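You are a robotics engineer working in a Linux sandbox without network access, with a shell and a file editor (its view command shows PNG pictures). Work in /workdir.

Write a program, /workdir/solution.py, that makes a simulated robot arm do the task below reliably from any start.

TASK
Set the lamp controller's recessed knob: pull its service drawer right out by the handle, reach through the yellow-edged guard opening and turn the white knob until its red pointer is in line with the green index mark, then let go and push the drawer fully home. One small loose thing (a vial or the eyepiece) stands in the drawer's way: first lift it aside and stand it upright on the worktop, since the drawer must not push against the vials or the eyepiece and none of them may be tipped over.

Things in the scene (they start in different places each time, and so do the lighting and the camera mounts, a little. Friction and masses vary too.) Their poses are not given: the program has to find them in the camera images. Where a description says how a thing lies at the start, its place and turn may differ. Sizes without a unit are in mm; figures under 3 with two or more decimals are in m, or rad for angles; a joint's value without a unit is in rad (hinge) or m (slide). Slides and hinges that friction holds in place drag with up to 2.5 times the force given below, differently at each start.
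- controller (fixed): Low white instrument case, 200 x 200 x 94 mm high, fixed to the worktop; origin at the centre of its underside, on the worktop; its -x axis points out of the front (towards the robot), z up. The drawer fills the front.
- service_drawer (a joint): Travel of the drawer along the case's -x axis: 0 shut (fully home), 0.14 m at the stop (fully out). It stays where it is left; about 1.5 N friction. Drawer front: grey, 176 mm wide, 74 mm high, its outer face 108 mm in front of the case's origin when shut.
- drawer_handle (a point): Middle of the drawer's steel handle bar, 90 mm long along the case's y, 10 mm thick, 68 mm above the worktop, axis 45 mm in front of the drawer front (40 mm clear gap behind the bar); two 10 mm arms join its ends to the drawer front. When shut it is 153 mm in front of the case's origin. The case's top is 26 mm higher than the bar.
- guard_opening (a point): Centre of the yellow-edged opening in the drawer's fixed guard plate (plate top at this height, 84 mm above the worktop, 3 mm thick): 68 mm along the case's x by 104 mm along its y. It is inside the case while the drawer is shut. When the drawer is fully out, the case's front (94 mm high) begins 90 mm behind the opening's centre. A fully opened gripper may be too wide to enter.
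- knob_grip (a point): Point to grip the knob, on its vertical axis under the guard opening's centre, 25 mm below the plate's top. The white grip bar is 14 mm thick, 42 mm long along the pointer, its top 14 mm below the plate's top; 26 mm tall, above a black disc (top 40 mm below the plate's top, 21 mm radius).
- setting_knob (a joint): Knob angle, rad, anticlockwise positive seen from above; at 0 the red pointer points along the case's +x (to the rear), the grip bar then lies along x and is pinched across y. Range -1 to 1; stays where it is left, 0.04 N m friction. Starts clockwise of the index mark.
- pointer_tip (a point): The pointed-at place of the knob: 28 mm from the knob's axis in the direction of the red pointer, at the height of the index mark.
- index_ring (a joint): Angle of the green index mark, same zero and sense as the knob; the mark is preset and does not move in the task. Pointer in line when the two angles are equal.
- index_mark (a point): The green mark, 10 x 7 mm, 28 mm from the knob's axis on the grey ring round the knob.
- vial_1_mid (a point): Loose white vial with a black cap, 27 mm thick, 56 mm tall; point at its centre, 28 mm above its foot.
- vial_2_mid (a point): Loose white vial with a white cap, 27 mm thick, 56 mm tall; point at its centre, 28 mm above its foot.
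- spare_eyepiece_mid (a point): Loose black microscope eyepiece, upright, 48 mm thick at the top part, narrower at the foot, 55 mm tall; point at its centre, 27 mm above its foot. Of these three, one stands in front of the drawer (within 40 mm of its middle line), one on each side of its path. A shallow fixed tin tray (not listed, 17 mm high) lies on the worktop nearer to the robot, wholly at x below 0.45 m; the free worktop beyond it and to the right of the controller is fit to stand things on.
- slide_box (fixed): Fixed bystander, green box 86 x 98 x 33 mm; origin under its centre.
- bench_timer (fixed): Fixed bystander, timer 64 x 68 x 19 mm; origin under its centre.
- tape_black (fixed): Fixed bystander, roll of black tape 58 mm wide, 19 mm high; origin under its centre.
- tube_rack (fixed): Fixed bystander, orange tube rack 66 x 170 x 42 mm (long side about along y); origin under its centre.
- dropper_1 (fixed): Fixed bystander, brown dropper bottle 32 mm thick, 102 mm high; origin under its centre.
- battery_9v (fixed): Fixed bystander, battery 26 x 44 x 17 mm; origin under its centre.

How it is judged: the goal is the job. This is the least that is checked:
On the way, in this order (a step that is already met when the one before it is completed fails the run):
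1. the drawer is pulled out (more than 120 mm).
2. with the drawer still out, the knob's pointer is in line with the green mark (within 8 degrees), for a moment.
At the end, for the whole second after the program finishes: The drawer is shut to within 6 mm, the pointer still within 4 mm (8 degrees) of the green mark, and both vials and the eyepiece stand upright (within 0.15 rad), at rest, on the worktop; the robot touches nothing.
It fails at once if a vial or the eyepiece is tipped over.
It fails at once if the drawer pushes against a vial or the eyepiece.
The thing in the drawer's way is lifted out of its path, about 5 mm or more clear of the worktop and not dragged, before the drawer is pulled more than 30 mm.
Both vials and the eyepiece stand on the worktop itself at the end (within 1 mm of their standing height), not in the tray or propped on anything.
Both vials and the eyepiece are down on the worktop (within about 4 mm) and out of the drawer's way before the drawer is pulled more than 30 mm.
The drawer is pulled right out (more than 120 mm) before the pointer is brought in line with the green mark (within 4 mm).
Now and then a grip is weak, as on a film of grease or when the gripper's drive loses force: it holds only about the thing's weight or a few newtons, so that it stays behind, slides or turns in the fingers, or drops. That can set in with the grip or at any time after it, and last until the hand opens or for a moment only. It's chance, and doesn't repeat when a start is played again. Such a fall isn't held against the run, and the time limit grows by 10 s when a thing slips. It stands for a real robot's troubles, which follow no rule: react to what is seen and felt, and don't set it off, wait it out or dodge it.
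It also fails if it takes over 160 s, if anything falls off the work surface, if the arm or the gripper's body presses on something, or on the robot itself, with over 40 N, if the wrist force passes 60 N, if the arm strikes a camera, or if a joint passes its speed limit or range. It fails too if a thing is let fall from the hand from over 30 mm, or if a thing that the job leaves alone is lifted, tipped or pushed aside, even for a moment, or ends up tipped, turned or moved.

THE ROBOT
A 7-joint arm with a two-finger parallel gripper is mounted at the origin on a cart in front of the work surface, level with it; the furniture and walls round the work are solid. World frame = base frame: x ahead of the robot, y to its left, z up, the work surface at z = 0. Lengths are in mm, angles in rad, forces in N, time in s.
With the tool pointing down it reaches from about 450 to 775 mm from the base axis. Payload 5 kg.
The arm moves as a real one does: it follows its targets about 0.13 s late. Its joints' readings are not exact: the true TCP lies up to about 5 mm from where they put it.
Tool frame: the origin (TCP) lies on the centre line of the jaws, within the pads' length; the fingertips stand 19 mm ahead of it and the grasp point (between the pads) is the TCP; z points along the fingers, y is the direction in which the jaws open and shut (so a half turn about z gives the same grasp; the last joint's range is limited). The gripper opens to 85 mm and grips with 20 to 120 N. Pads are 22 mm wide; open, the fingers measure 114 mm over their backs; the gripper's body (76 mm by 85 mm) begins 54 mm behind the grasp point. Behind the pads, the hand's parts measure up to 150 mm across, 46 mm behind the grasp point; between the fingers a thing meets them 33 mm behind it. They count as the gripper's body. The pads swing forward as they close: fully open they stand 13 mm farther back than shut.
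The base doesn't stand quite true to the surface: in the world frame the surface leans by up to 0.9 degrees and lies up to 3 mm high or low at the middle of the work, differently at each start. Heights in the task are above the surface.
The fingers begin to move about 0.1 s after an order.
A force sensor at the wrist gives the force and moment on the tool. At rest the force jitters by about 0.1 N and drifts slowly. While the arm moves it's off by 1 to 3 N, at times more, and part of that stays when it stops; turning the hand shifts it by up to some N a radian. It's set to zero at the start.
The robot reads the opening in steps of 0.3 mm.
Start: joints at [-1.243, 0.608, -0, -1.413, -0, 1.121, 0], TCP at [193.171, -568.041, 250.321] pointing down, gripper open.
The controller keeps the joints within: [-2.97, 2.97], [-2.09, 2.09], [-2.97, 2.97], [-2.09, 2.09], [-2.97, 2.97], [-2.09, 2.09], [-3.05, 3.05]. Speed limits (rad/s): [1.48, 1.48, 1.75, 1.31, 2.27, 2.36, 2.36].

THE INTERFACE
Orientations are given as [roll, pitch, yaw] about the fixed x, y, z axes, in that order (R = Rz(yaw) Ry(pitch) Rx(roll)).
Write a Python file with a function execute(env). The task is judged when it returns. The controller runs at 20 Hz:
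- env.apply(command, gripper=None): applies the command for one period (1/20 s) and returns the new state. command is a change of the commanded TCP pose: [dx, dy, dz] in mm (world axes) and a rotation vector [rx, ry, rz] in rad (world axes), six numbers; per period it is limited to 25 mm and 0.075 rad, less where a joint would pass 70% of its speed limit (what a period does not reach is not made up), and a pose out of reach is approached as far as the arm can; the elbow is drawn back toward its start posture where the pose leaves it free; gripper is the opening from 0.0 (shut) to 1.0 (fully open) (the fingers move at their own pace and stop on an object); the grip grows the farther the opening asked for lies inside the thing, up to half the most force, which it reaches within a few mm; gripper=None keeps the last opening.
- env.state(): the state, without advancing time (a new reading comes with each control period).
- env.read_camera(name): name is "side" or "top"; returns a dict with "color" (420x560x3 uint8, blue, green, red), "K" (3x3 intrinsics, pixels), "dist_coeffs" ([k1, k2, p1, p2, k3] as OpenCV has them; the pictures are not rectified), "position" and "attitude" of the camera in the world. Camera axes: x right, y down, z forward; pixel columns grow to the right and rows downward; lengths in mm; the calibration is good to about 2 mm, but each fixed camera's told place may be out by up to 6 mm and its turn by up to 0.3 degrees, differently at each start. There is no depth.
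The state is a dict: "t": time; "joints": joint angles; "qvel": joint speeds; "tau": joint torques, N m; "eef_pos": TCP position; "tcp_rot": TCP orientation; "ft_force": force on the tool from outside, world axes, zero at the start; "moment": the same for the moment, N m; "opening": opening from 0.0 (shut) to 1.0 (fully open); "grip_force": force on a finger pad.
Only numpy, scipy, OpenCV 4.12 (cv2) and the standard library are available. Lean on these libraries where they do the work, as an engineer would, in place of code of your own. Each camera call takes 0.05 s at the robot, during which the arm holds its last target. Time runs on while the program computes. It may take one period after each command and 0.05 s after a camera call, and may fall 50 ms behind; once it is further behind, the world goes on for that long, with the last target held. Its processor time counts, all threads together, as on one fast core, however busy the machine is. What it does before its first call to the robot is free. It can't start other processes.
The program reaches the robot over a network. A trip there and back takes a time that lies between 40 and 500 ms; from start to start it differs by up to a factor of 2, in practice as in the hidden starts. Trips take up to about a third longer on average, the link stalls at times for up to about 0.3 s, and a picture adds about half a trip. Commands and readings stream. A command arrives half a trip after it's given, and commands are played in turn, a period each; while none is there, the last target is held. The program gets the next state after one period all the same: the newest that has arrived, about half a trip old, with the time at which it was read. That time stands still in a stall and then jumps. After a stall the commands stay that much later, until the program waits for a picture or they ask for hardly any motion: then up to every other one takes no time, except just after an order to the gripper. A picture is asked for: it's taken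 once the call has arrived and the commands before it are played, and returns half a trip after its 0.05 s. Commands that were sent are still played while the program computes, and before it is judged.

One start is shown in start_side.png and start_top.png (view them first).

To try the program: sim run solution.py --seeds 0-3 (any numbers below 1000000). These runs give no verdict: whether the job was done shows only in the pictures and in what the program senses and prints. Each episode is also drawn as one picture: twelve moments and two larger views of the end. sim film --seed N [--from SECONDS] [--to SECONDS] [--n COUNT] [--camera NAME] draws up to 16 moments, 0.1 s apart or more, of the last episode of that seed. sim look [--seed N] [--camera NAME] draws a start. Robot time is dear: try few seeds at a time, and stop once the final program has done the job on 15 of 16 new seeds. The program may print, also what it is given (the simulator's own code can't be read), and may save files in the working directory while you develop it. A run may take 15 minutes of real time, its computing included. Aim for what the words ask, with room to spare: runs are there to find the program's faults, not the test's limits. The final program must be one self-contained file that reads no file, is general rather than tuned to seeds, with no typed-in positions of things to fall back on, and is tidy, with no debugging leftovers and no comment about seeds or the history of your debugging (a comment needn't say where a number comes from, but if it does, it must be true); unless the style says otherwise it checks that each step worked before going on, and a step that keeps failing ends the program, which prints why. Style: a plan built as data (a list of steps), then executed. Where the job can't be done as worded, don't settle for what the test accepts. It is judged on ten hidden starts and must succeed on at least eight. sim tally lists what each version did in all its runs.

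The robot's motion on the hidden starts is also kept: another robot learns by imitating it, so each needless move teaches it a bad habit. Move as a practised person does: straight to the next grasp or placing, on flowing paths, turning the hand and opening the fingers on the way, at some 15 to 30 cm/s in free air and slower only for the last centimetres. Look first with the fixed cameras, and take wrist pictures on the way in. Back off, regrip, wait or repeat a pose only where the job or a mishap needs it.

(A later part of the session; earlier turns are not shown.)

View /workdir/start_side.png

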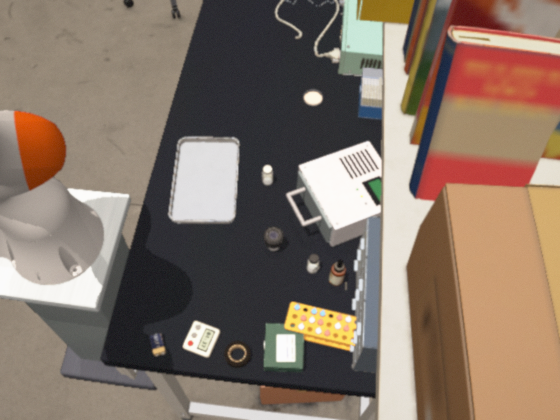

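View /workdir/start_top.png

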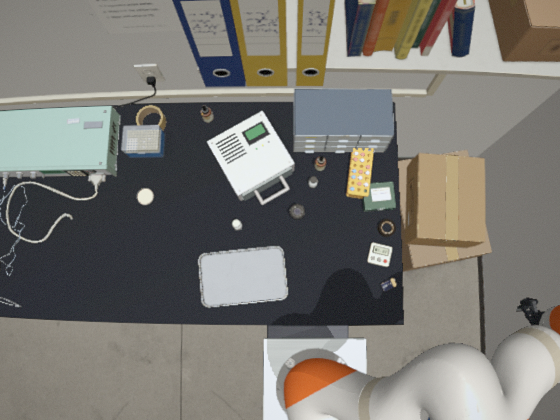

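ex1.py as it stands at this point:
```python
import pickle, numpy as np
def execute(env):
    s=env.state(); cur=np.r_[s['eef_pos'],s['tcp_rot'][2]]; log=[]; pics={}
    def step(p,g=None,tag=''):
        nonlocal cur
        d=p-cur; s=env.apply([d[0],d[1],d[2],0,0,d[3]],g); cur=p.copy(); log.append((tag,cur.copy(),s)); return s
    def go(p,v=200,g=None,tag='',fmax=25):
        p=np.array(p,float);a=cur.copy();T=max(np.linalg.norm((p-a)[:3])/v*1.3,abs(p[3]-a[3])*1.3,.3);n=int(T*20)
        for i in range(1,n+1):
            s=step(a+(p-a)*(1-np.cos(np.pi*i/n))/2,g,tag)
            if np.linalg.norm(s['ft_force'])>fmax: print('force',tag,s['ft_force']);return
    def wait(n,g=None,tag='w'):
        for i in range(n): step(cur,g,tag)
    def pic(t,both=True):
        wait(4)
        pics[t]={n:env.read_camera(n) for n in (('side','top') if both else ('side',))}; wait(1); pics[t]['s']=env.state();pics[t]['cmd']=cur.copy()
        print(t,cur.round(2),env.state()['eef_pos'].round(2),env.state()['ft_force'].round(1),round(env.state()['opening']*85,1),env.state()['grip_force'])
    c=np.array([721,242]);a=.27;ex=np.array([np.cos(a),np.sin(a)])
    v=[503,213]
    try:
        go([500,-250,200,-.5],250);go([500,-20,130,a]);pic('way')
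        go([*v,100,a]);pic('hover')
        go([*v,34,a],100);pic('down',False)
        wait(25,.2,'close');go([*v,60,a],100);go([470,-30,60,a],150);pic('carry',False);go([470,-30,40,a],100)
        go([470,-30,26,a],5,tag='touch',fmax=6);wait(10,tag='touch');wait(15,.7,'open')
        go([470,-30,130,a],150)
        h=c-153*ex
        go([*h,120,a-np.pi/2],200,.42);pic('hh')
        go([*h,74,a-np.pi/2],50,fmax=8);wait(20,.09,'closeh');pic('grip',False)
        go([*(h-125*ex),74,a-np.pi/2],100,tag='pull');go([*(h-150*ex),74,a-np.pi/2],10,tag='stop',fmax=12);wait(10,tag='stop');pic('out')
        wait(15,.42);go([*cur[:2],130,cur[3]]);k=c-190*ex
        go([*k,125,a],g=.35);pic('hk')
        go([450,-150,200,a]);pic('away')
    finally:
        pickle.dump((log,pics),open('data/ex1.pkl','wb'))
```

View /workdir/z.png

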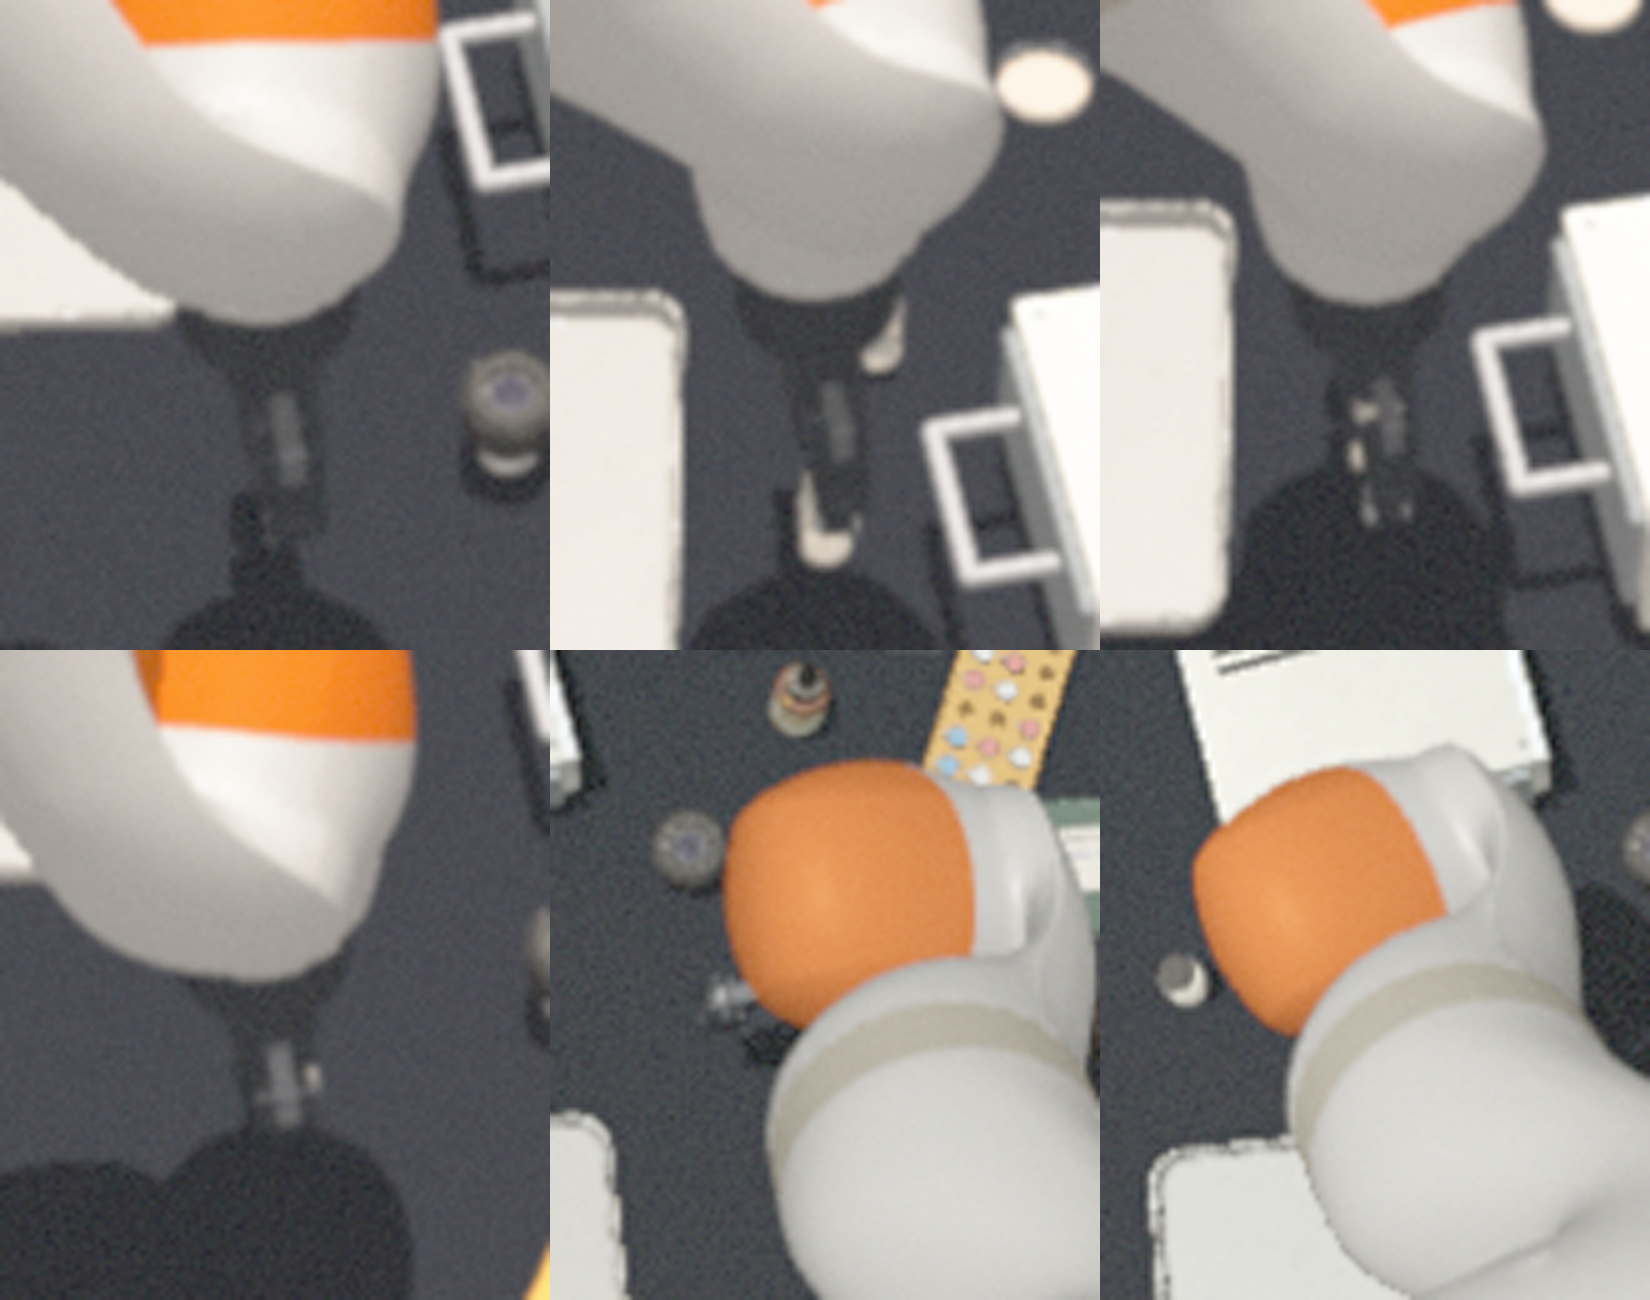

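```bash
cd /workdir; python3 - <<'E'
s=open('ex1.py').read()
a=s.index("        go([500,-250"); b=s.index("    finally")
s=s[:a]+'''        def ramp(w0,w1,rate,tag,gmax=99,fmax=8):
            f0=env.state()['ft_force']
            for w in np.arange(w0,w1,-rate/20):
                s=step(cur,w/85,tag); s['w']=w
                if s['grip_force']>gmax or np.linalg.norm(s['ft_force']-f0)>fmax: break
            return w
        go([500,-250,200,-.5],250);go([490,110,110,.2]);pic('a',False)
        go([530,130,110,.65]);pic('b',False);go([530,260,110,.55]);pic('c',False);go([450,250,110,.3]);pic('d',False)
        go([*v,100,a]);go([*v,34,a],100)
        wait(22,30/85,'close');ramp(28,22,2.5,'ramp',45,30);wait(14,tag='ramp');wait(14,24.6/85,'light')
        go([*v,60,a],100);go([470,-30,60,a],150);go([470,-30,33,a],100)
        go([470,-30,30.5,a],3,tag='touch',fmax=6);wait(14,tag='touch');wait(10,.7,'open')
        go([470,-30,130,a],150)
        h=c-153*ex
        go([*(h-3*ex),120,a-np.pi/2],200,.42);pic('hh')
        go([*(h-3*ex),74,a-np.pi/2],50,fmax=8);wait(8,26/85);w=ramp(26,8,3,'closeh',3,6);wait(14,tag='closeh');wait(5,11.5/85,'loose')
        h=h-3*ex
        go([*(h-128*ex),74,a-np.pi/2],100,tag='pull');wait(10,tag='pull');pic('out')
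        go([*(h-142*ex),74,a-np.pi/2],2,tag='stop',fmax=9);wait(14,tag='stop');go([*(cur[:2]+2*ex),74,cur[3]],10,tag='stop');pic('out2',False)
        wait(15,.42);k=cur[:2]+103*ex;go([*cur[:2],130,cur[3]])
        go([*k,125,a],g=.35);pic('hk',False)
        go([450,-150,200,a]);pic('away')
'''+s[b:].replace('ex1','ex2')
open('ex2.py','w').write(s)
E
sim run ex2.py --seeds 0-0;  python3 -c "
import pickle,numpy as np
np.set_printoptions(precision=2,suppress=True,linewidth=200)
log,p=pickle.load(open('data/ex2.pkl','rb'))
for i,(t,c,s) in enumerate(log):
    if t in('ramp','light','touch','closeh','loose','pull','stop') and i%2: print(t,round(s['t'],2),c[:3],s['eef_pos'],s['ft_force'],round(s.get('w',0),2),round(s['opening']*85,1),round(s['grip_force'],1))
"
```

```text
seed 0: stopped at 20.45 s: the force at the wrist passed 60 N (20.45 s)
  peaks (forces smoothed over 0.04 s; joint_speed as a share of its limit): {'wrist_N': 60.16, 'joint_speed': 0.54}
  printed:
    a [4.9e+02 1.1e+02 1.1e+02 2.0e-01] [489.99 110.04 110.  ] [-1.7 -1.   0. ] 85.1 0.0
    b [530.   130.   110.     0.65] [529.99 130.02 110.  ] [-1.9 -0.9 -0.3] 85.1 0.0
    c [530.   260.   110.     0.55] [529.98 260.06 110.01] [-1.5 -1.1 -0.2] 85.1 0.0
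    d [4.5e+02 2.5e+02 1.1e+02 3.0e-01] [450.   250.01 109.99] [-1.3 -0.7 -0.1] 85.1 0.0
seed 0 drawn, picture: /workdir/pics/film_14_0.png
1 run
ramp 12.76 [503. 213.  34.] [502.99 213.01  34.  ] [-1.75 -0.51  0.07] 27.88 29.9 0.0
ramp 12.89 [503. 213.  34.] [503. 213.  34.] [-1.81 -0.47 -0.04] 27.62 29.9 0.0
ramp 12.97 [503. 213.  34.] [503. 213.  34.] [-1.77 -0.35 -0.07] 27.38 29.9 0.0
ramp 13.1 [503. 213.  34.] [503. 213.  34.] [-1.74 -0.44 -0.19] 27.12 29.9 0.0
ramp 13.19 [503. 213.  34.] [503. 213.  34.] [-1.64 -0.36 -0.15] 26.88 29.9 0.0
ramp 13.31 [503. 213.  34.] [503.   213.01  34.  ] [-1.82  0.03  0.13] 26.62 29.6 0.3
ramp 13.37 [503. 213.  34.] [503.   213.01  34.  ] [-1.89 -0.4   0.08] 26.38 28.1 0.0
ramp 13.5 [503. 213.  34.] [503.   213.01  33.99] [-1.8  -0.35  0.04] 26.12 27.5 0.0
ramp 13.59 [503. 213.  34.] [503.   213.02  34.  ] [-1.91 -0.25  0.13] 25.88 27.5 0.1
ramp 13.7 [503. 213.  34.] [503.   213.02  34.  ] [-1.84 -0.23  0.12] 25.62 27.2 0.1
ramp 13.8 [503. 213.  34.] [503.   213.01  34.  ] [-2.05 -0.33  0.26] 25.38 26.9 0.1
ramp 13.9 [503. 213.  34.] [503.   213.03  34.02] [-2.24 -0.23  1.25] 25.12 26.6 1.3
ramp 14.01 [503. 213.  34.] [503.   213.05  34.04] [-2.67 -0.07  2.54] 24.88 26.3 5.2
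ramp 14.09 [503. 213.  34.] [503.01 213.06  34.06] [-2.71 -0.22  2.96] 24.62 26.3 8.5
ramp 14.21 [503. 213.  34.] [503.02 213.05  34.08] [-2.98 -0.36  4.65] 24.38 26.0 14.8
ramp 14.3 [503. 213.  34.] [503.02 213.06  34.1 ] [-3.02 -0.29  4.77] 24.12 26.0 18.5
ramp 14.38 [503. 213.  34.] [503.02 213.06  34.11] [-3.34 -0.56  5.96] 23.88 26.0 23.7
ramp 14.48 [503. 213.  34.] [503.03 213.06  34.13] [-3.55 -0.71  6.54] 23.62 25.7 29.3
ramp 14.61 [503. 213.  34.] [503.03 213.05  34.14] [-3.84 -1.03  8.02] 23.38 25.7 36.6
ramp 14.71 [503. 213.  34.] [503.04 213.05  34.16] [-3.92 -1.09  8.59] 23.12 25.4 42.3
ramp 14.8 [503. 213.  34.] [503.03 213.05  34.18] [-4.1  -1.18  8.74] 22.88 25.4 46.3
ramp 14.88 [503. 213.  34.] [503.05 213.05  34.19] [-4.22 -1.26  9.82] 0 25.1 51.9
ramp 15.0 [503. 213.  34.] [503.04 213.05  34.2 ] [-4.46 -1.36 10.31] 0 25.1 57.9
ramp 15.1 [503. 213.  34.] [503.05 213.04  34.22] [-4.25 -1.21 10.38] 0 25.1 58.2
ramp 15.21 [503. 213.  34.] [503.04 213.04  34.21] [-4.49 -1.38 10.24] 0 25.1 58.2
ramp 15.31 [503. 213.  34.] [503.04 213.05  34.22] [-4.46 -1.3  10.37] 0 25.1 58.2
ramp 15.41 [503. 213.  34.] [503.04 213.05  34.21] [-4.39 -1.44 10.57] 0 25.1 58.2
ramp 15.51 [503. 213.  34.] [503.04 213.05  34.21] [-4.48 -1.43 10.3 ] 0 25.1 58.2
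light 15.6 [503. 213.  34.] [503.03 213.05  34.21] [-4.51 -1.64 10.51] 0 25.1 58.2
light 15.71 [503. 213.  34.] [503.04 213.05  34.21] [-4.38 -1.23 10.47] 0 25.1 58.2
light 15.77 [503. 213.  34.] [503.04 213.05  34.21] [-4.43 -1.5  10.55] 0 25.1 58.2
light 15.88 [503. 213.  34.] [503.04 213.05  34.21] [-4.45 -1.41 10.45] 0 25.1 58.2
light 16.01 [503. 213.  34.] [503.03 213.04  34.21] [-4.44 -1.26 10.38] 0 25.1 58.2
light 16.11 [503. 213.  34.] [503.03 213.04  34.2 ] [-4.51 -1.42 10.15] 0 25.1 58.2
light 16.18 [503. 213.  34.] [503.03 213.05  34.21] [-4.57 -1.4  10.28] 0 25.1 58.2
touch 19.0 [470.   -30.    32.99] [471.05 -22.42  59.99] [-1.99 -1.95 -0.98] 0 25.1 56.7
touch 19.07 [470.   -30.    32.88] [470.56 -25.86  59.98] [-2.05 -1.57 -0.97] 0 25.1 56.7
touch 19.18 [470.   -30.    32.67] [470.13 -29.15  59.82] [-2.18 -0.97 -0.16] 0 25.1 56.7
touch 19.3 [470.   -30.    32.38] [470.17 -29.87  55.45] [-2.42 -0.84  0.38] 0 25.1 56.8
touch 19.4 [470.   -30.    32.03] [470.13 -29.96  46.21] [-1.63 -1.27 -1.63] 0 25.1 56.8
touch 19.48 [470.   -30.    31.66] [469.96 -29.98  38.65] [-1.95 -0.79 -1.98] 0 25.1 56.7
touch 19.6 [470.   -30.    31.29] [469.86 -29.98  33.97] [-1.12 -0.29 -1.29] 0 25.1 56.7
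touch 19.69 [470.   -30.    30.97] [469.93 -29.99  33.07] [-1.44 -0.63 -0.54] 0 25.1 56.7
touch 19.79 [470.   -30.    30.72] [469.97 -29.99  32.65] [-1.68 -0.5  -0.38] 0 25.1 56.7
touch 19.89 [470.   -30.    30.56] [469.98 -29.99  32.31] [-1.65 -0.61 -0.5 ] 0 25.1 56.7
touch 19.98 [470.  -30.   30.5] [469.99 -29.99  32.02] [-1.59 -0.82 -0.45] 0 25.1 56.7
touch 20.12 [470.  -30.   30.5] [470.03 -30.01  31.72] [-6.29 -0.48 23.07] 0 25.1 59.4
touch 20.21 [470.  -30.   30.5] [470.09 -30.02  31.62] [-9.21 -0.24 37.07] 0 25.1 61.0
```

```bash
cd /workdir; cp data/ex2.pkl data/ex2a.pkl; python3 - <<'E'
s=open('ex2.py').read()
s=s.replace("go([490,110,110,.2]);pic('a',False)","go([500,0,150,.2])").replace("        go([530,130,110,.65]);pic('b',False);go([530,260,110,.55]);pic('c',False);go([450,250,110,.3]);pic('d',False)\n","")
s=s.replace("wait(22,30/85,'close');ramp(28,22,2.5,'ramp',45,30);wait(14,tag='ramp');wait(14,24.6/85,'light')","wait(22,25.6/85,'light')")
s=s.replace("go([470,-30,60,a],150);go([470,-30,33,a],100)","go([470,-30,60,a],150,g=26.45/85);go([470,-30,35,a],100,tag='light');wait(4)").replace("30.5,a],3,","29,a],8,").replace("w=ramp(26,8,3,","w=ramp(26,8,2.5,")
open('ex2.py','w').write(s)
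E
sim run ex2.py --seeds 0-0;  python3 -c "
import pickle,numpy as np
np.set_printoptions(precision=2,suppress=True,linewidth=200)
log,p=pickle.load(open('data/ex2.pkl','rb'))
for i,(t,c,s) in enumerate(log):
    if t in('ramp','light','touch','closeh','loose','pull','stop') and i%2: print(t,round(s['t'],2),c[:3],s['eef_pos'],s['ft_force'],round(s.get('w',0),2),round(s['opening']*85,1),round(s['grip_force'],1))
"
```

```text
seed 0: ran (51.35 s)
  peaks (forces smoothed over 0.04 s; joint_speed as a share of its limit): {'wrist_N': 10.7, 'joint_speed': 0.58}
  printed:
    hh [570.65 200.39 120.    -1.3 ] [570.65 200.39 120.  ] [ 0.4  0.5 -0.4] 35.8 0.0
    out [447.29 166.25  74.    -1.3 ] [447.59 166.14  74.04] [ 3.4 -2.1 -1.4] 11.5 1.4793748408555984
    out2 [435.72 163.05  74.    -1.3 ] [435.72 163.05  74.  ] [-0.2  0.4  0.2] 11.5 0.0
    hk [5.3499e+02 1.9052e+02 1.2500e+02 2.7000e-01] [534.99 190.53 125.  ] [-1.7 -1.1 -0.3] 29.9 0.0
    away [ 4.5e+02 -1.5e+02  2.0e+02  2.7e-01] [ 449.99 -149.99  200.  ] [-1.4 -0.5 -0. ] 29.9 0.0
seed 0 drawn, picture: /workdir/pics/film_15_0.png
1 run
light 6.04 [503. 213.  34.] [503.07 213.05  81.29] [-1.28 -1.02  0.54] 0 85.1 0.0
light 6.17 [503. 213.  34.] [503.08 213.05  66.17] [-1.9  -0.96  0.79] 0 85.1 0.0
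light 6.28 [503. 213.  34.] [503.03 213.04  54.71] [-2.1  -0.63 -0.3 ] 0 85.1 0.0
light 6.38 [503. 213.  34.] [503.   213.03  44.26] [-1.65 -1.08 -0.6 ] 0 85.1 0.0
light 6.48 [503. 213.  34.] [502.91 212.98  37.7 ] [-1.97 -0.92 -0.88] 0 85.1 0.0
light 6.58 [503. 213.  34.] [502.9  212.97  34.85] [-1.67 -0.68 -0.57] 0 84.5 0.0
light 6.68 [503. 213.  34.] [502.96 213.    34.18] [-1.4  -0.6  -0.19] 0 71.8 0.0
light 6.78 [503. 213.  34.] [502.98 213.01  34.04] [-1.78 -0.38 -0.13] 0 57.6 0.0
light 6.87 [503. 213.  34.] [502.98 213.01  34.  ] [-1.78 -0.42 -0.22] 0 44.9 0.0
light 6.98 [503. 213.  34.] [503.   213.02  34.  ] [-1.79 -0.31 -0.08] 0 26.9 0.0
light 7.08 [503. 213.  34.] [503.03 213.    34.06] [-2.01 -1.05  2.73] 0 26.0 18.9
light 9.58 [470.   -30.    53.75] [474.74   4.2   59.98] [-1.46 -1.14 -0.65] 0 26.6 3.5
light 9.68 [470.   -30.    41.25] [473.16  -7.26  59.98] [-1.17 -1.51 -0.72] 0 26.6 3.5
light 9.75 [470. -30.  35.] [472.29 -13.7   60.  ] [-1.82 -1.69 -0.86] 0 26.6 3.5
touch 10.08 [470.   -30.    34.84] [470.12 -29.49  59.18] [-1.54 -0.38  0.57] 0 26.6 3.5
touch 10.18 [470.   -30.    34.37] [470.16 -29.87  53.72] [-1.65 -0.69  0.11] 0 26.6 3.5
touch 10.25 [470.   -30.    33.64] [470.13 -29.95  46.23] [-2.37 -0.59 -0.79] 0 26.6 3.5
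touch 10.38 [470.   -30.    32.74] [469.87 -29.97  37.25] [-1.7  -0.78 -1.81] 0 26.6 3.5
touch 10.48 [470.   -30.    31.75] [469.89 -29.98  35.38] [-1.33 -0.4  -1.03] 0 26.6 3.5
touch 10.57 [470.   -30.    30.79] [469.95 -29.99  35.06] [-1.76 -0.56 -0.77] 0 26.6 3.5
touch 10.65 [470.   -30.    29.97] [469.98 -29.98  34.9 ] [-1.42 -0.58 -0.48] 0 26.6 3.5
touch 10.78 [470.   -30.    29.36] [469.98 -30.    34.35] [-1.82 -0.81 -0.44] 0 26.6 3.5
touch 10.88 [470.   -30.    29.04] [469.98 -30.    33.66] [-1.72 -0.54 -0.2 ] 0 26.6 3.5
touch 10.95 [470. -30.  29.] [469.99 -29.99  33.09] [-1.44 -0.66 -0.75] 0 26.6 3.5
touch 11.07 [470. -30.  29.] [469.98 -30.    31.92] [-1.8  -0.67 -1.14] 0 26.6 3.5
touch 11.18 [470. -30.  29.] [470.04 -29.98  31.01] [-3.11 -0.37  7.97] 0 26.6 4.0
touch 11.27 [470. -30.  29.] [470.09 -29.97  30.35] [-3.12 -0.23  8.35] 0 26.6 4.0
touch 11.38 [470. -30.  29.] [470.12 -29.95  29.67] [-2.96 -0.26  8.33] 0 26.6 4.1
touch 11.48 [470. -30.  29.] [470.13 -29.95  29.29] [-2.75  0.18  8.26] 0 26.6 4.1
touch 11.58 [470. -30.  29.] [470.13 -29.94  29.18] [-2.72  0.1   9.08] 0 26.6 4.1
closeh 18.39 [570.65 200.39  74.  ] [570.61 200.38  75.59] [-0.03 -0.11 -0.06] 25.88 35.8 0.0
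closeh 18.5 [570.65 200.39  74.  ] [570.61 200.37  74.32] [-0.09 -0.22  0.13] 25.62 35.2 0.0
closeh 18.6 [570.65 200.39  74.  ] [570.63 200.39  74.06] [-0.16 -0.    0.38] 25.38 26.0 0.0
closeh 18.69 [570.65 200.39  74.  ] [570.64 200.39  74.01] [-0.1   0.01  0.16] 25.12 26.0 0.0
closeh 18.8 [570.65 200.39  74.  ] [570.64 200.39  74.  ] [-0.07  0.04 -0.11] 24.88 26.0 0.0
closeh 18.9 [570.65 200.39  74.  ] [570.64 200.39  74.  ] [-0.03 -0.    0.07] 24.62 26.0 0.0
closeh 19.0 [570.65 200.39  74.  ] [570.65 200.39  73.99] [-0.1  -0.22  0.24] 24.38 25.7 0.0
closeh 19.06 [570.65 200.39  74.  ] [570.65 200.39  74.  ] [-0.11 -0.07  0.33] 24.12 25.7 0.0
closeh 19.18 [570.65 200.39  74.  ] [570.65 200.4   73.99] [0.02 0.14 0.16] 23.88 25.4 0.0
closeh 19.29 [570.65 200.39  74.  ] [570.64 200.39  73.99] [-0.09 -0.14  0.07] 23.62 25.1 0.0
closeh 19.39 [570.65 200.39  74.  ] [570.65 200.4   74.  ] [0.04 0.13 0.21] 23.38 24.8 0.0
closeh 19.48 [570.65 200.39  74.  ] [570.65 200.4   74.  ] [-0.01 -0.02 -0.1 ] 23.12 24.5 0.0
closeh 19.59 [570.65 200.39  74.  ] [570.65 200.39  73.99] [0.   0.05 0.12] 22.88 24.2 0.0
closeh 19.68 [570.65 200.39  74.  ] [570.64 200.4   73.99] [0.04 0.1  0.13] 22.62 24.2 0.0
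closeh 19.78 [570.65 200.39  74.  ] [570.64 200.4   73.99] [0.29 0.2  0.3 ] 22.38 23.9 0.0
closeh 19.88 [570.65 200.39  74.  ] [570.65 200.39  74.  ] [0.04 0.15 0.25] 22.12 23.6 0.0
closeh 19.97 [570.65 200.39  74.  ] [570.65 200.39  74.  ] [ 0.22 -0.03  0.31] 21.88 23.4 0.0
closeh 20.11 [570.65 200.39  74.  ] [570.65 200.39  73.99] [ 0.22 -0.02  0.23] 21.62 23.1 0.0
closeh 20.2 [570.65 200.39  74.  ] [570.64 200.4   73.99] [ 0.18 -0.03  0.36] 21.38 22.8 0.0
closeh 20.3 [570.65 200.39  74.  ] [570.64 200.4   73.99] [0.02 0.06 0.34] 21.12 22.5 0.0
closeh 20.38 [570.65 200.39  74.  ] [570.64 200.39  73.99] [ 0.05 -0.    0.15] 20.88 22.5 0.0
closeh 20.44 [570.65 200.39  74.  ] [570.64 200.4   73.99] [0.2  0.19 0.22] 20.62 22.2 0.0
closeh 20.6 [570.65 200.39  74.  ] [570.65 200.39  74.  ] [0.21 0.01 0.21] 20.38 21.9 0.0
closeh 20.69 [570.65 200.39  74.  ] [570.64 200.39  74.  ] [0.25 0.04 0.39] 20.12 21.6 0.0
closeh 20.79 [570.65 200.39  74.  ] [570.64 200.39  73.99] [ 0.18 -0.05  0.07] 19.88 21.3 0.0
closeh 20.9 [570.65 200.39  74.  ] [570.65 200.4   74.  ] [0.2  0.06 0.11] 19.62 21.0 0.0
closeh 20.94 [570.65 200.39  74.  ] [570.65 200.39  74.  ] [ 0.13 -0.04  0.18] 19.38 21.0 0.0
closeh 21.1 [570.65 200.39  74.  ] [570.65 200.39  74.  ] [0.01 0.18 0.33] 19.12 20.7 0.0
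closeh 21.18 [570.65 200.39  74.  ] [570.65 200.4   73.99] [0.04 0.29 0.27] 18.88 20.4 0.0
closeh 21.27 [570.65 200.39  74.  ] [570.65 200.39  73.99] [0.16 0.19 0.29] 18.62 20.1 0.0
closeh 21.38 [570.65 200.39  74.  ] [570.65 200.4   74.  ] [0.09 0.16 0.09] 18.38 19.8 0.0
closeh 21.49 [570.65 200.39  74.  ] [570.65 200.39  74.  ] [0.05 0.2  0.18] 18.12 19.5 0.0
closeh 21.6 [570.65 200.39  74.  ] [570.66 200.4   74.  ] [0.28 0.01 0.28] 17.88 19.2 0.0
closeh 21.7 [570.65 200.39  74.  ] [570.65 200.4   74.  ] [0.02 0.08 0.11] 17.62 19.2 0.0
closeh 21.8 [570.65 200.39  74.  ] [570.64 200.4   74.  ] [0.21 0.13 0.16] 17.38 18.9 0.0
closeh 21.9 [570.65 200.39  74.  ] [570.65 200.4   74.  ] [0.09 0.23 0.17] 17.12 18.6 0.0
closeh 21.99 [570.65 200.39  74.  ] [570.65 200.39  74.  ] [0.24 0.12 0.22] 16.88 18.3 0.0
closeh 22.07 [570.65 200.39  74.  ] [570.65 200.39  73.99] [0.06 0.17 0.13] 16.62 18.0 0.0
closeh 22.17 [570.65 200.39  74.  ] [570.65 200.39  73.99] [0.06 0.14 0.26] 16.38 18.0 0.0
closeh 22.3 [570.65 200.39  74.  ] [570.65 200.39  73.99] [0.09 0.3  0.14] 16.12 17.4 0.0
closeh 22.39 [570.65 200.39  74.  ] [570.65 200.39  74.  ] [0.13 0.05 0.13] 15.88 17.4 0.0
closeh 22.5 [570.65 200.39  74.  ] [570.64 200.39  73.99] [0.21 0.26 0.16] 15.62 17.1 0.0
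closeh 22.59 [570.65 200.39  74.  ] [570.65 200.39  74.  ] [0.22 0.24 0.39] 15.38 16.8 0.0
closeh 22.68 [570.65 200.39  74.  ] [570.65 200.4   74.  ] [0.27 0.25 0.12] 15.12 16.6 0.0
closeh 22.78 [570.65 200.39  74.  ] [570.65 200.4   74.  ] [0.23 0.16 0.1 ] 14.88 16.3 0.0
closeh 22.87 [570.65 200.39  74.  ] [570.64 200.4   74.  ] [0.42 0.33 0.2 ] 14.62 16.3 0.0
closeh 23.0 [570.65 200.39  74.  ] [570.65 200.39  74.  ] [0.18 0.18 0.11] 14.38 16.0 0.0
closeh 23.1 [570.65 200.39  74.  ] [570.64 200.4   73.99] [0.12 0.33 0.16] 14.12 15.7 0.0
closeh 23.19 [570.65 200.39  74.  ] [570.64 200.39  73.99] [0.14 0.12 0.38] 13.88 15.4 0.0
closeh 23.3 [570.65 200.39  74.  ] [570.65 200.4   74.  ] [0.16 0.28 0.22] 13.62 15.1 0.0
closeh 23.39 [570.65 200.39  74.  ] [570.65 200.39  74.  ] [0.04 0.27 0.05] 13.38 14.8 0.0
closeh 23.48 [570.65 200.39  74.  ] [570.64 200.4   74.  ] [0.15 0.07 0.16] 13.12 14.8 0.0
closeh 23.57 [570.65 200.39  74.  ] [570.65 200.4   74.  ] [0.22 0.19 0.09] 12.88 14.5 0.0
closeh 23.7 [570.65 200.39  74.  ] [570.65 200.39  74.  ] [0.18 0.15 0.35] 12.62 14.2 0.0
closeh 23.8 [570.65 200.39  74.  ] [570.65 200.39  74.  ] [0.12 0.17 0.27] 12.38 13.9 0.0
closeh 23.89 [570.65 200.39  74.  ] [570.65 200.39  74.  ] [0.15 0.2  0.05] 12.12 13.6 0.0
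closeh 24.0 [570.65 200.39  74.  ] [570.64 200.4   73.99] [-0.05  0.13  0.1 ] 11.88 13.3 0.0
closeh 24.06 [570.65 200.39  74.  ] [570.65 200.39  73.99] [0.11 0.12 0.03] 11.62 13.3 0.0
closeh 24.06 [570.65 200.39  74.  ] [570.65 200.39  73.99] [0.11 0.12 0.03] 11.38 13.3 0.0
closeh 24.3 [570.65 200.39  74.  ] [570.65 200.4   74.  ] [0.21 0.07 0.14] 11.12 12.7 0.0
closeh 24.39 [570.65 200.39  74.  ] [570.65 200.4   74.  ] [0.16 0.2  0.18] 10.88 12.4 0.0
closeh 24.48 [570.65 200.39  74.  ] [570.65 200.39  73.99] [0.   0.14 0.18] 10.62 12.1 0.0
closeh 24.58 [570.65 200.39  74.  ] [570.66 200.38  74.  ] [0.25 0.27 0.19] 10.38 12.1 0.0
closeh 24.64 [570.65 200.39  74.  ] [570.64 200.4   73.99] [0.12 0.31 0.07] 10.12 12.1 0.0
closeh 24.79 [570.65 200.39  74.  ] [570.64 200.41  74.  ] [-0.07  0.25  0.19] 9.88 11.8 0.0
closeh 24.9 [570.65 200.39  74.  ] [570.65 200.38  74.  ] [0.08 0.31 0.16] 9.62 11.5 0.0
closeh 24.98 [570.65 200.39  74.  ] [570.65 200.39  74.  ] [0.02 0.39 0.27] 9.38 11.2 0.0
closeh 25.07 [570.65 200.39  74.  ] [570.65 200.39  74.  ] [0.05 0.51 0.28] 9.12 11.2 0.0
closeh 25.18 [570.65 200.39  74.  ] [570.65 200.39  74.  ] [-0.04  0.36  0.11] 8.88 10.9 0.0
closeh 25.3 [570.65 200.39  74.  ] [570.62 200.39  73.99] [-0.53  0.19  0.33] 8.62 10.6 0.3
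closeh 25.4 [570.65 200.39  74.  ] [570.56 200.36  73.97] [-1.36 -0.19  0.78] 8.38 10.3 0.7
closeh 25.5 [570.65 200.39  74.  ] [570.48 200.35  73.96] [-2.45 -0.2   1.48] 8.12 10.1 1.2
closeh 25.6 [570.65 200.39  74.  ] [570.44 200.34  73.97] [-2.91 -0.7   2.33] 0 9.8 3.6
closeh 25.7 [570.65 200.39  74.  ] [570.43 200.33  73.97] [-3.12 -0.7   2.94] 0 9.8 7.8
closeh 25.79 [570.65 200.39  74.  ] [570.43 200.34  73.99] [-3.2  -0.71  3.19] 0 9.5 12.3
closeh 25.9 [570.65 200.39  74.  ] [570.43 200.34  74.  ] [-3.36 -0.59  3.55] 0 9.5 17.3
closeh 26.0 [570.65 200.39  74.  ] [570.43 200.33  74.  ] [-3.37 -0.76  3.93] 0 9.2 22.2
closeh 26.07 [570.65 200.39  74.  ] [570.42 200.33  74.  ] [-3.46 -0.89  4.44] 0 9.2 26.2
closeh 26.2 [570.65 200.39  74.  ] [570.44 200.33  74.03] [-3.92 -1.03  4.75] 0 8.9 32.5
loose 26.3 [570.65 200.39  74.  ] [570.44 200.33  74.04] [-3.74 -0.94  4.76] 0 8.9 35.2
loose 26.4 [570.65 200.39  74.  ] [570.43 200.33  74.03] [-3.86 -0.96  5.04] 0 8.9 35.2
pull 26.5 [570.37 200.31  74.  ] [570.43 200.33  74.03] [-3.88 -0.97  5.09] 0 8.9 35.2
pull 26.6 [568.15 199.7   74.  ] [570.43 200.34  74.03] [-3.93 -1.11  4.93] 0 8.9 35.2
pull 26.7 [563.79 198.49  74.  ] [570.43 200.33  74.03] [-3.78 -0.94  4.9 ] 0 8.9 35.2
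pull 26.8 [557.46 196.74  74.  ] [570.43 200.33  74.03] [-3.87 -1.19  4.83] 0 8.9 35.2
pull 26.88 [549.36 194.5   74.  ] [570.43 200.33  74.03] [-3.84 -1.08  5.03] 0 8.9 35.2
pull 26.92 [539.81 191.85  74.  ] [570.43 200.33  74.04] [-3.87 -1.07  4.97] 0 8.9 35.2
pull 26.92 [529.14 188.9   74.  ] [570.43 200.33  74.04] [-3.87 -1.07  4.97] 0 8.9 35.2
pull 27.18 [517.75 185.75  74.  ] [570.51 200.35  73.99] [0.25 0.43 0.23] 0 11.5 0.0
pull 27.28 [506.04 182.51  74.  ] [569.18 200.    74.  ] [ 3.78  1.03 -1.82] 0 11.5 1.5
pull 27.4 [494.43 179.29  74.  ] [565.26 198.9   74.  ] [ 3.96  1.27 -2.77] 0 11.5 1.7
pull 27.49 [483.35 176.23  74.  ] [560.2  197.48  73.98] [ 3.93  1.21 -3.12] 0 11.5 1.7
pull 27.6 [473.19 173.42  74.  ] [552.25 195.24  73.98] [ 3.8   0.67 -3.25] 0 11.5 1.8
pull 27.68 [464.33 170.96  74.  ] [544.89 193.18  74.  ] [ 3.62 -0.37 -4.15] 0 11.5 1.8
pull 27.79 [457.08 168.96  74.  ] [533.99 190.14  73.99] [ 3.95 -0.06 -2.78] 0 11.5 1.8
pull 27.9 [451.71 167.47  74.  ] [522.05 186.81  74.01] [ 4.61 -1.52 -3.06] 0 11.5 1.8
pull 28.0 [448.4  166.56  74.  ] [510.52 183.6   74.01] [ 4.25 -0.94 -2.65] 0 11.5 1.8
pull 28.1 [447.29 166.25  74.  ] [498.95 180.39  74.02] [ 4.4  -1.36 -2.12] 0 11.5 1.7
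pull 28.19 [447.29 166.25  74.  ] [488.65 177.54  74.03] [ 3.74 -1.79 -2.45] 0 11.5 1.7
pull 28.29 [447.29 166.25  74.  ] [478.13 174.63  74.03] [ 3.41 -1.02 -2.17] 0 11.5 1.7
pull 28.39 [447.29 166.25  74.  ] [468.74 172.03  74.04] [ 3.79 -1.45 -2.26] 0 11.5 1.6
pull 28.42 [447.29 166.25  74.  ] [466.6  171.44  74.03] [ 2.54 -1.61 -1.69] 0 11.5 1.6
pull 28.42 [447.29 166.25  74.  ] [466.6  171.44  74.03] [ 2.54 -1.61 -1.69] 0 11.5 1.6
stop 30.41 [447.29 166.25  74.  ] [447.58 166.14  74.04] [ 3.47 -2.02 -1.4 ] 0 11.5 1.5
stop 30.45 [447.28 166.25  74.  ] [447.58 166.14  74.05] [ 3.46 -2.   -1.37] 0 11.5 1.5
stop 30.58 [447.26 166.24  74.  ] [447.58 166.15  74.04] [ 3.37 -2.02 -1.51] 0 11.5 1.5
stop 30.7 [447.24 166.23  74.  ] [447.58 166.14  74.04] [ 3.45 -1.88 -1.34] 0 11.5 1.5
stop 30.8 [447.21 166.23  74.  ] [447.59 166.14  74.04] [ 3.43 -1.99 -1.53] 0 11.5 1.5
stop 30.88 [447.17 166.21  74.  ] [447.59 166.14  74.04] [ 3.45 -1.96 -1.18] 0 11.5 1.5
stop 30.99 [447.12 166.2   74.  ] [447.58 166.14  74.04] [ 3.57 -2.02 -1.29] 0 11.5 1.5
stop 31.07 [447.06 166.19  74.  ] [447.58 166.14  74.04] [ 3.52 -2.04 -1.33] 0 11.5 1.5
stop 31.21 [447.   166.17  74.  ] [447.57 166.14  74.05] [ 3.5  -1.98 -1.38] 0 11.5 1.5
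stop 31.29 [446.93 166.15  74.  ] [447.54 166.13  74.05] [ 3.64 -1.93 -1.49] 0 11.5 1.5
stop 31.39 [446.85 166.13  74.  ] [447.51 166.12  74.05] [ 3.61 -1.97 -1.38] 0 11.5 1.5
stop 31.51 [446.76 166.1   74.  ] [447.46 166.11  74.05] [ 3.63 -1.84 -1.27] 0 11.5 1.5
stop 31.59 [446.66 166.08  74.  ] [447.42 166.09  74.05] [ 3.68 -1.88 -1.45] 0 11.5 1.5
stop 31.71 [446.56 166.05  74.  ] [447.34 166.08  74.04] [ 3.6  -1.99 -1.49] 0 11.5 1.5
stop 31.81 [446.45 166.02  74.  ] [447.28 166.06  74.04] [ 3.6  -1.9  -1.13] 0 11.5 1.5
stop 31.82 [446.34 165.98  74.  ] [447.28 166.06  74.05] [ 3.83 -2.03 -1.22] 0 11.5 1.5
stop 31.97 [446.21 165.95  74.  ] [447.16 166.02  74.04] [ 3.74 -2.18 -1.41] 0 11.5 1.5
stop 32.11 [446.08 165.91  74.  ] [447.04 165.99  74.05] [ 3.86 -2.04 -1.48] 0 11.5 1.5
stop 32.21 [445.95 165.88  74.  ] [446.98 165.97  74.05] [ 3.84 -2.11 -1.31] 0 11.5 1.5
stop 32.28 [445.8  165.84  74.  ] [446.96 165.96  74.04] [ 4.01 -2.05 -1.41] 0 11.5 1.5
stop 32.35 [445.65 165.8   74.  ] [446.9  165.95  74.05] [ 3.53 -1.95 -1.54] 0 11.5 1.5
stop 32.5 [445.5  165.75  74.  ] [446.64 165.88  74.04] [ 3.68 -1.8  -1.51] 0 11.5 1.5
stop 32.61 [445.33 165.71  74.  ] [446.49 165.83  74.04] [ 3.78 -2.36 -1.44] 0 11.5 1.5
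stop 32.67 [445.17 165.66  74.  ] [446.41 165.8   74.04] [ 3.79 -2.41 -1.46] 0 11.5 1.5
stop 32.81 [444.99 165.61  74.  ] [446.24 165.77  74.05] [ 3.68 -2.21 -1.34] 0 11.5 1.5
stop 32.85 [444.81 165.56  74.  ] [446.17 165.75  74.04] [ 3.3  -2.42 -1.33] 0 11.5 1.5
stop 32.99 [444.63 165.51  74.  ] [445.97 165.69  74.04] [ 3.53 -2.37 -1.38] 0 11.5 1.5
stop 33.1 [444.44 165.46  74.  ] [445.79 165.64  74.04] [ 3.47 -2.06 -0.92] 0 11.5 1.5
stop 33.17 [444.25 165.41  74.  ] [445.68 165.61  74.04] [ 3.73 -2.12 -1.26] 0 11.5 1.5
stop 33.3 [444.05 165.35  74.  ] [445.46 165.56  74.04] [ 3.73 -2.04 -1.44] 0 11.5 1.5
stop 33.41 [443.85 165.3   74.  ] [445.29 165.5   74.04] [ 3.97 -2.08 -1.45] 0 11.5 1.5
stop 33.51 [443.64 165.24  74.  ] [445.12 165.45  74.04] [ 3.61 -1.91 -1.3 ] 0 11.5 1.5
stop 33.61 [443.43 165.18  74.  ] [444.95 165.41  74.04] [ 3.73 -1.79 -1.12] 0 11.5 1.5
stop 33.71 [443.22 165.12  74.  ] [444.76 165.37  74.04] [ 3.73 -1.83 -1.26] 0 11.5 1.5
stop 33.81 [443.   165.06  74.  ] [444.57 165.32  74.05] [ 3.8  -1.7  -1.24] 0 11.5 1.5
stop 33.88 [442.78 165.    74.  ] [444.42 165.28  74.05] [ 3.58 -1.93 -1.18] 0 11.5 1.5
stop 33.98 [442.56 164.94  74.  ] [444.22 165.23  74.05] [ 3.67 -1.86 -1.26] 0 11.5 1.5
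stop 34.11 [442.34 164.88  74.  ] [443.96 165.16  74.04] [ 3.46 -1.64 -1.24] 0 11.5 1.5
stop 34.21 [442.11 164.81  74.  ] [443.74 165.1   74.04] [ 3.54 -1.73 -1.36] 0 11.5 1.5
stop 34.29 [441.88 164.75  74.  ] [443.57 165.06  74.04] [ 3.65 -1.75 -1.47] 0 11.5 1.5
stop 34.4 [441.65 164.69  74.  ] [443.33 164.99  74.04] [ 3.94 -1.88 -1.73] 0 11.5 1.5
stop 34.51 [441.42 164.62  74.  ] [443.1  164.93  74.04] [ 3.74 -1.92 -1.28] 0 11.5 1.5
stop 34.6 [441.19 164.56  74.  ] [442.89 164.89  74.04] [ 3.68 -1.64 -1.38] 0 11.5 1.5
stop 34.68 [440.95 164.49  74.  ] [442.71 164.83  74.04] [ 3.75 -1.6  -1.08] 0 11.5 1.5
stop 34.81 [440.72 164.43  74.  ] [442.42 164.75  74.04] [ 3.93 -1.51 -1.42] 0 11.5 1.5
stop 34.88 [440.48 164.36  74.  ] [442.25 164.71  74.04] [ 3.67 -1.41 -1.43] 0 11.5 1.5
stop 34.98 [440.25 164.3   74.  ] [442.02 164.64  74.04] [ 3.82 -1.61 -1.71] 0 11.5 1.5
stop 35.1 [440.02 164.24  74.  ] [441.75 164.57  74.04] [ 4.04 -1.56 -1.66] 0 11.5 1.5
stop 35.21 [439.78 164.17  74.  ] [441.49 164.5   74.04] [ 3.68 -1.48 -1.82] 0 11.5 1.5
stop 35.29 [439.55 164.11  74.  ] [441.3  164.43  74.04] [ 3.47 -1.62 -1.83] 0 11.5 1.5
stop 35.38 [439.32 164.04  74.  ] [441.09 164.37  74.04] [ 3.83 -1.76 -1.8 ] 0 11.5 1.5
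stop 35.51 [439.09 163.98  74.  ] [440.8  164.3   74.04] [ 3.71 -1.91 -2.  ] 0 11.5 1.5
stop 35.6 [438.86 163.92  74.  ] [440.58 164.24  74.04] [ 3.51 -2.   -1.86] 0 11.5 1.5
stop 35.69 [438.64 163.85  74.  ] [440.37 164.17  74.04] [ 3.82 -1.94 -1.97] 0 11.5 1.5
stop 35.81 [438.41 163.79  74.  ] [440.09 164.1   74.04] [ 3.64 -1.79 -1.97] 0 11.5 1.5
stop 35.88 [438.19 163.73  74.  ] [439.91 164.05  74.03] [ 3.23 -2.19 -1.88] 0 11.5 1.5
stop 35.98 [437.97 163.67  74.  ] [439.69 163.98  74.03] [ 3.54 -1.98 -1.67] 0 11.5 1.5
stop 36.07 [437.76 163.61  74.  ] [439.5  163.93  74.04] [ 3.79 -1.86 -1.63] 0 11.5 1.5
stop 36.17 [437.55 163.55  74.  ] [439.24 163.86  74.03] [ 3.74 -1.97 -1.65] 0 11.5 1.5
stop 36.3 [437.34 163.49  74.  ] [438.97 163.78  74.03] [ 3.79 -1.77 -1.99] 0 11.5 1.5
stop 36.41 [437.14 163.44  74.  ] [438.72 163.71  74.03] [ 3.45 -1.47 -2.04] 0 11.5 1.5
stop 36.51 [436.94 163.38  74.  ] [438.51 163.65  74.04] [ 3.65 -1.85 -1.98] 0 11.5 1.5
stop 36.55 [436.74 163.33  74.  ] [438.41 163.63  74.03] [ 3.77 -1.69 -1.94] 0 11.5 1.5
stop 36.69 [436.55 163.28  74.  ] [438.1  163.54  74.03] [ 3.62 -1.45 -2.11] 0 11.5 1.5
stop 36.81 [436.36 163.22  74.  ] [437.85 163.47  74.03] [ 3.52 -1.96 -2.01] 0 11.5 1.5
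stop 36.91 [436.18 163.17  74.  ] [437.64 163.41  74.03] [ 3.92 -1.69 -1.92] 0 11.5 1.5
stop 36.98 [436.01 163.13  74.  ] [437.5  163.37  74.03] [ 3.66 -1.6  -1.73] 0 11.5 1.5
stop 37.11 [435.83 163.08  74.  ] [437.24 163.3   74.03] [ 3.66 -1.98 -2.04] 0 11.5 1.5
stop 37.21 [435.67 163.03  74.  ] [437.   163.24  74.03] [ 3.87 -2.15 -1.96] 0 11.5 1.5
stop 37.3 [435.51 162.99  74.  ] [436.8  163.18  74.03] [ 3.81 -2.24 -1.93] 0 11.5 1.5
stop 37.38 [435.36 162.95  74.  ] [436.65 163.14  74.03] [ 3.85 -2.25 -1.79] 0 11.5 1.5
stop 37.51 [435.21 162.91  74.  ] [436.43 163.08  74.03] [ 3.88 -2.23 -1.97] 0 11.5 1.5
stop 37.6 [435.07 162.87  74.  ] [436.29 163.04  74.03] [ 3.75 -2.16 -2.18] 0 11.5 1.5
stop 37.67 [434.94 162.83  74.  ] [436.17 163.    74.03] [ 3.77 -2.35 -1.84] 0 11.5 1.5
stop 37.8 [434.81 162.79  74.  ] [435.96 162.95  74.03] [ 3.65 -2.18 -1.82] 0 11.5 1.5
stop 37.87 [434.69 162.76  74.  ] [435.85 162.92  74.03] [ 3.56 -2.27 -1.87] 0 11.5 1.5
stop 38.0 [434.58 162.73  74.  ] [435.65 162.86  74.03] [ 3.81 -2.02 -1.84] 0 11.5 1.5
stop 38.11 [434.47 162.7   74.  ] [435.48 162.82  74.03] [ 3.57 -2.11 -1.85] 0 11.5 1.5
stop 38.19 [434.37 162.67  74.  ] [435.37 162.78  74.03] [ 3.83 -2.38 -1.94] 0 11.5 1.5
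stop 38.31 [434.28 162.65  74.  ] [435.22 162.74  74.03] [ 4.05 -2.29 -2.21] 0 11.5 1.5
stop 38.38 [434.2  162.63  74.  ] [435.12 162.72  74.03] [ 4.12 -2.4  -1.89] 0 11.5 1.5
stop 38.51 [434.12 162.6   74.  ] [434.96 162.67  74.03] [ 3.89 -2.31 -2.04] 0 11.5 1.5
stop 38.61 [434.05 162.59  74.  ] [434.83 162.64  74.03] [ 3.92 -2.15 -2.11] 0 11.5 1.5
stop 38.69 [433.99 162.57  74.  ] [434.75 162.61  74.03] [ 4.   -1.98 -2.24] 0 11.5 1.5
stop 38.8 [433.94 162.55  74.  ] [434.64 162.59  74.03] [ 4.29 -2.   -2.16] 0 11.5 1.7
stop 38.91 [433.9  162.54  74.  ] [434.62 162.57  74.04] [ 5.11 -1.99 -2.87] 0 11.5 2.1
stop 38.95 [433.86 162.53  74.  ] [434.6  162.56  74.04] [ 5.5  -1.7  -3.11] 0 11.5 2.2
stop 39.1 [433.83 162.52  74.  ] [434.56 162.57  74.06] [ 6.24 -1.44 -3.59] 0 11.5 2.7
stop 39.18 [433.81 162.52  74.  ] [434.55 162.55  74.06] [ 6.7  -1.42 -4.05] 0 11.5 2.9
stop 39.3 [433.8  162.52  74.  ] [434.53 162.54  74.07] [ 7.24 -1.17 -4.69] 0 11.5 3.2
stop 39.38 [433.8  162.51  74.  ] [434.52 162.53  74.07] [ 7.56 -1.1  -4.74] 0 11.5 3.4
stop 39.5 [433.8  162.51  74.  ] [434.5  162.54  74.07] [ 7.96 -1.08 -5.18] 0 11.5 3.6
stop 39.6 [433.8  162.51  74.  ] [434.5  162.52  74.08] [ 8.41 -0.89 -5.51] 0 11.5 3.8
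stop 39.71 [433.8  162.51  74.  ] [434.48 162.52  74.08] [ 8.59 -1.02 -5.75] 0 11.5 3.9
stop 39.78 [433.8  162.51  74.  ] [434.48 162.52  74.08] [ 8.69 -1.04 -5.85] 0 11.5 4.0
stop 39.87 [433.8  162.51  74.  ] [434.48 162.52  74.08] [ 8.77 -1.07 -5.84] 0 11.5 4.0
stop 39.98 [433.8  162.51  74.  ] [434.48 162.51  74.08] [ 9.   -1.06 -5.97] 0 11.5 4.0
stop 40.11 [433.8  162.51  74.  ] [434.48 162.51  74.08] [ 8.98 -0.96 -5.88] 0 11.5 4.0
stop 40.22 [434.28 162.65  74.  ] [434.48 162.51  74.08] [ 8.92 -1.03 -5.92] 0 11.5 4.0
stop 40.3 [435.24 162.91  74.  ] [434.49 162.51  74.08] [ 8.95 -1.15 -5.94] 0 11.5 4.0
stop 40.39 [435.72 163.05  74.  ] [434.47 162.5   74.08] [ 8.98 -1.15 -5.96] 0 11.5 4.0
```

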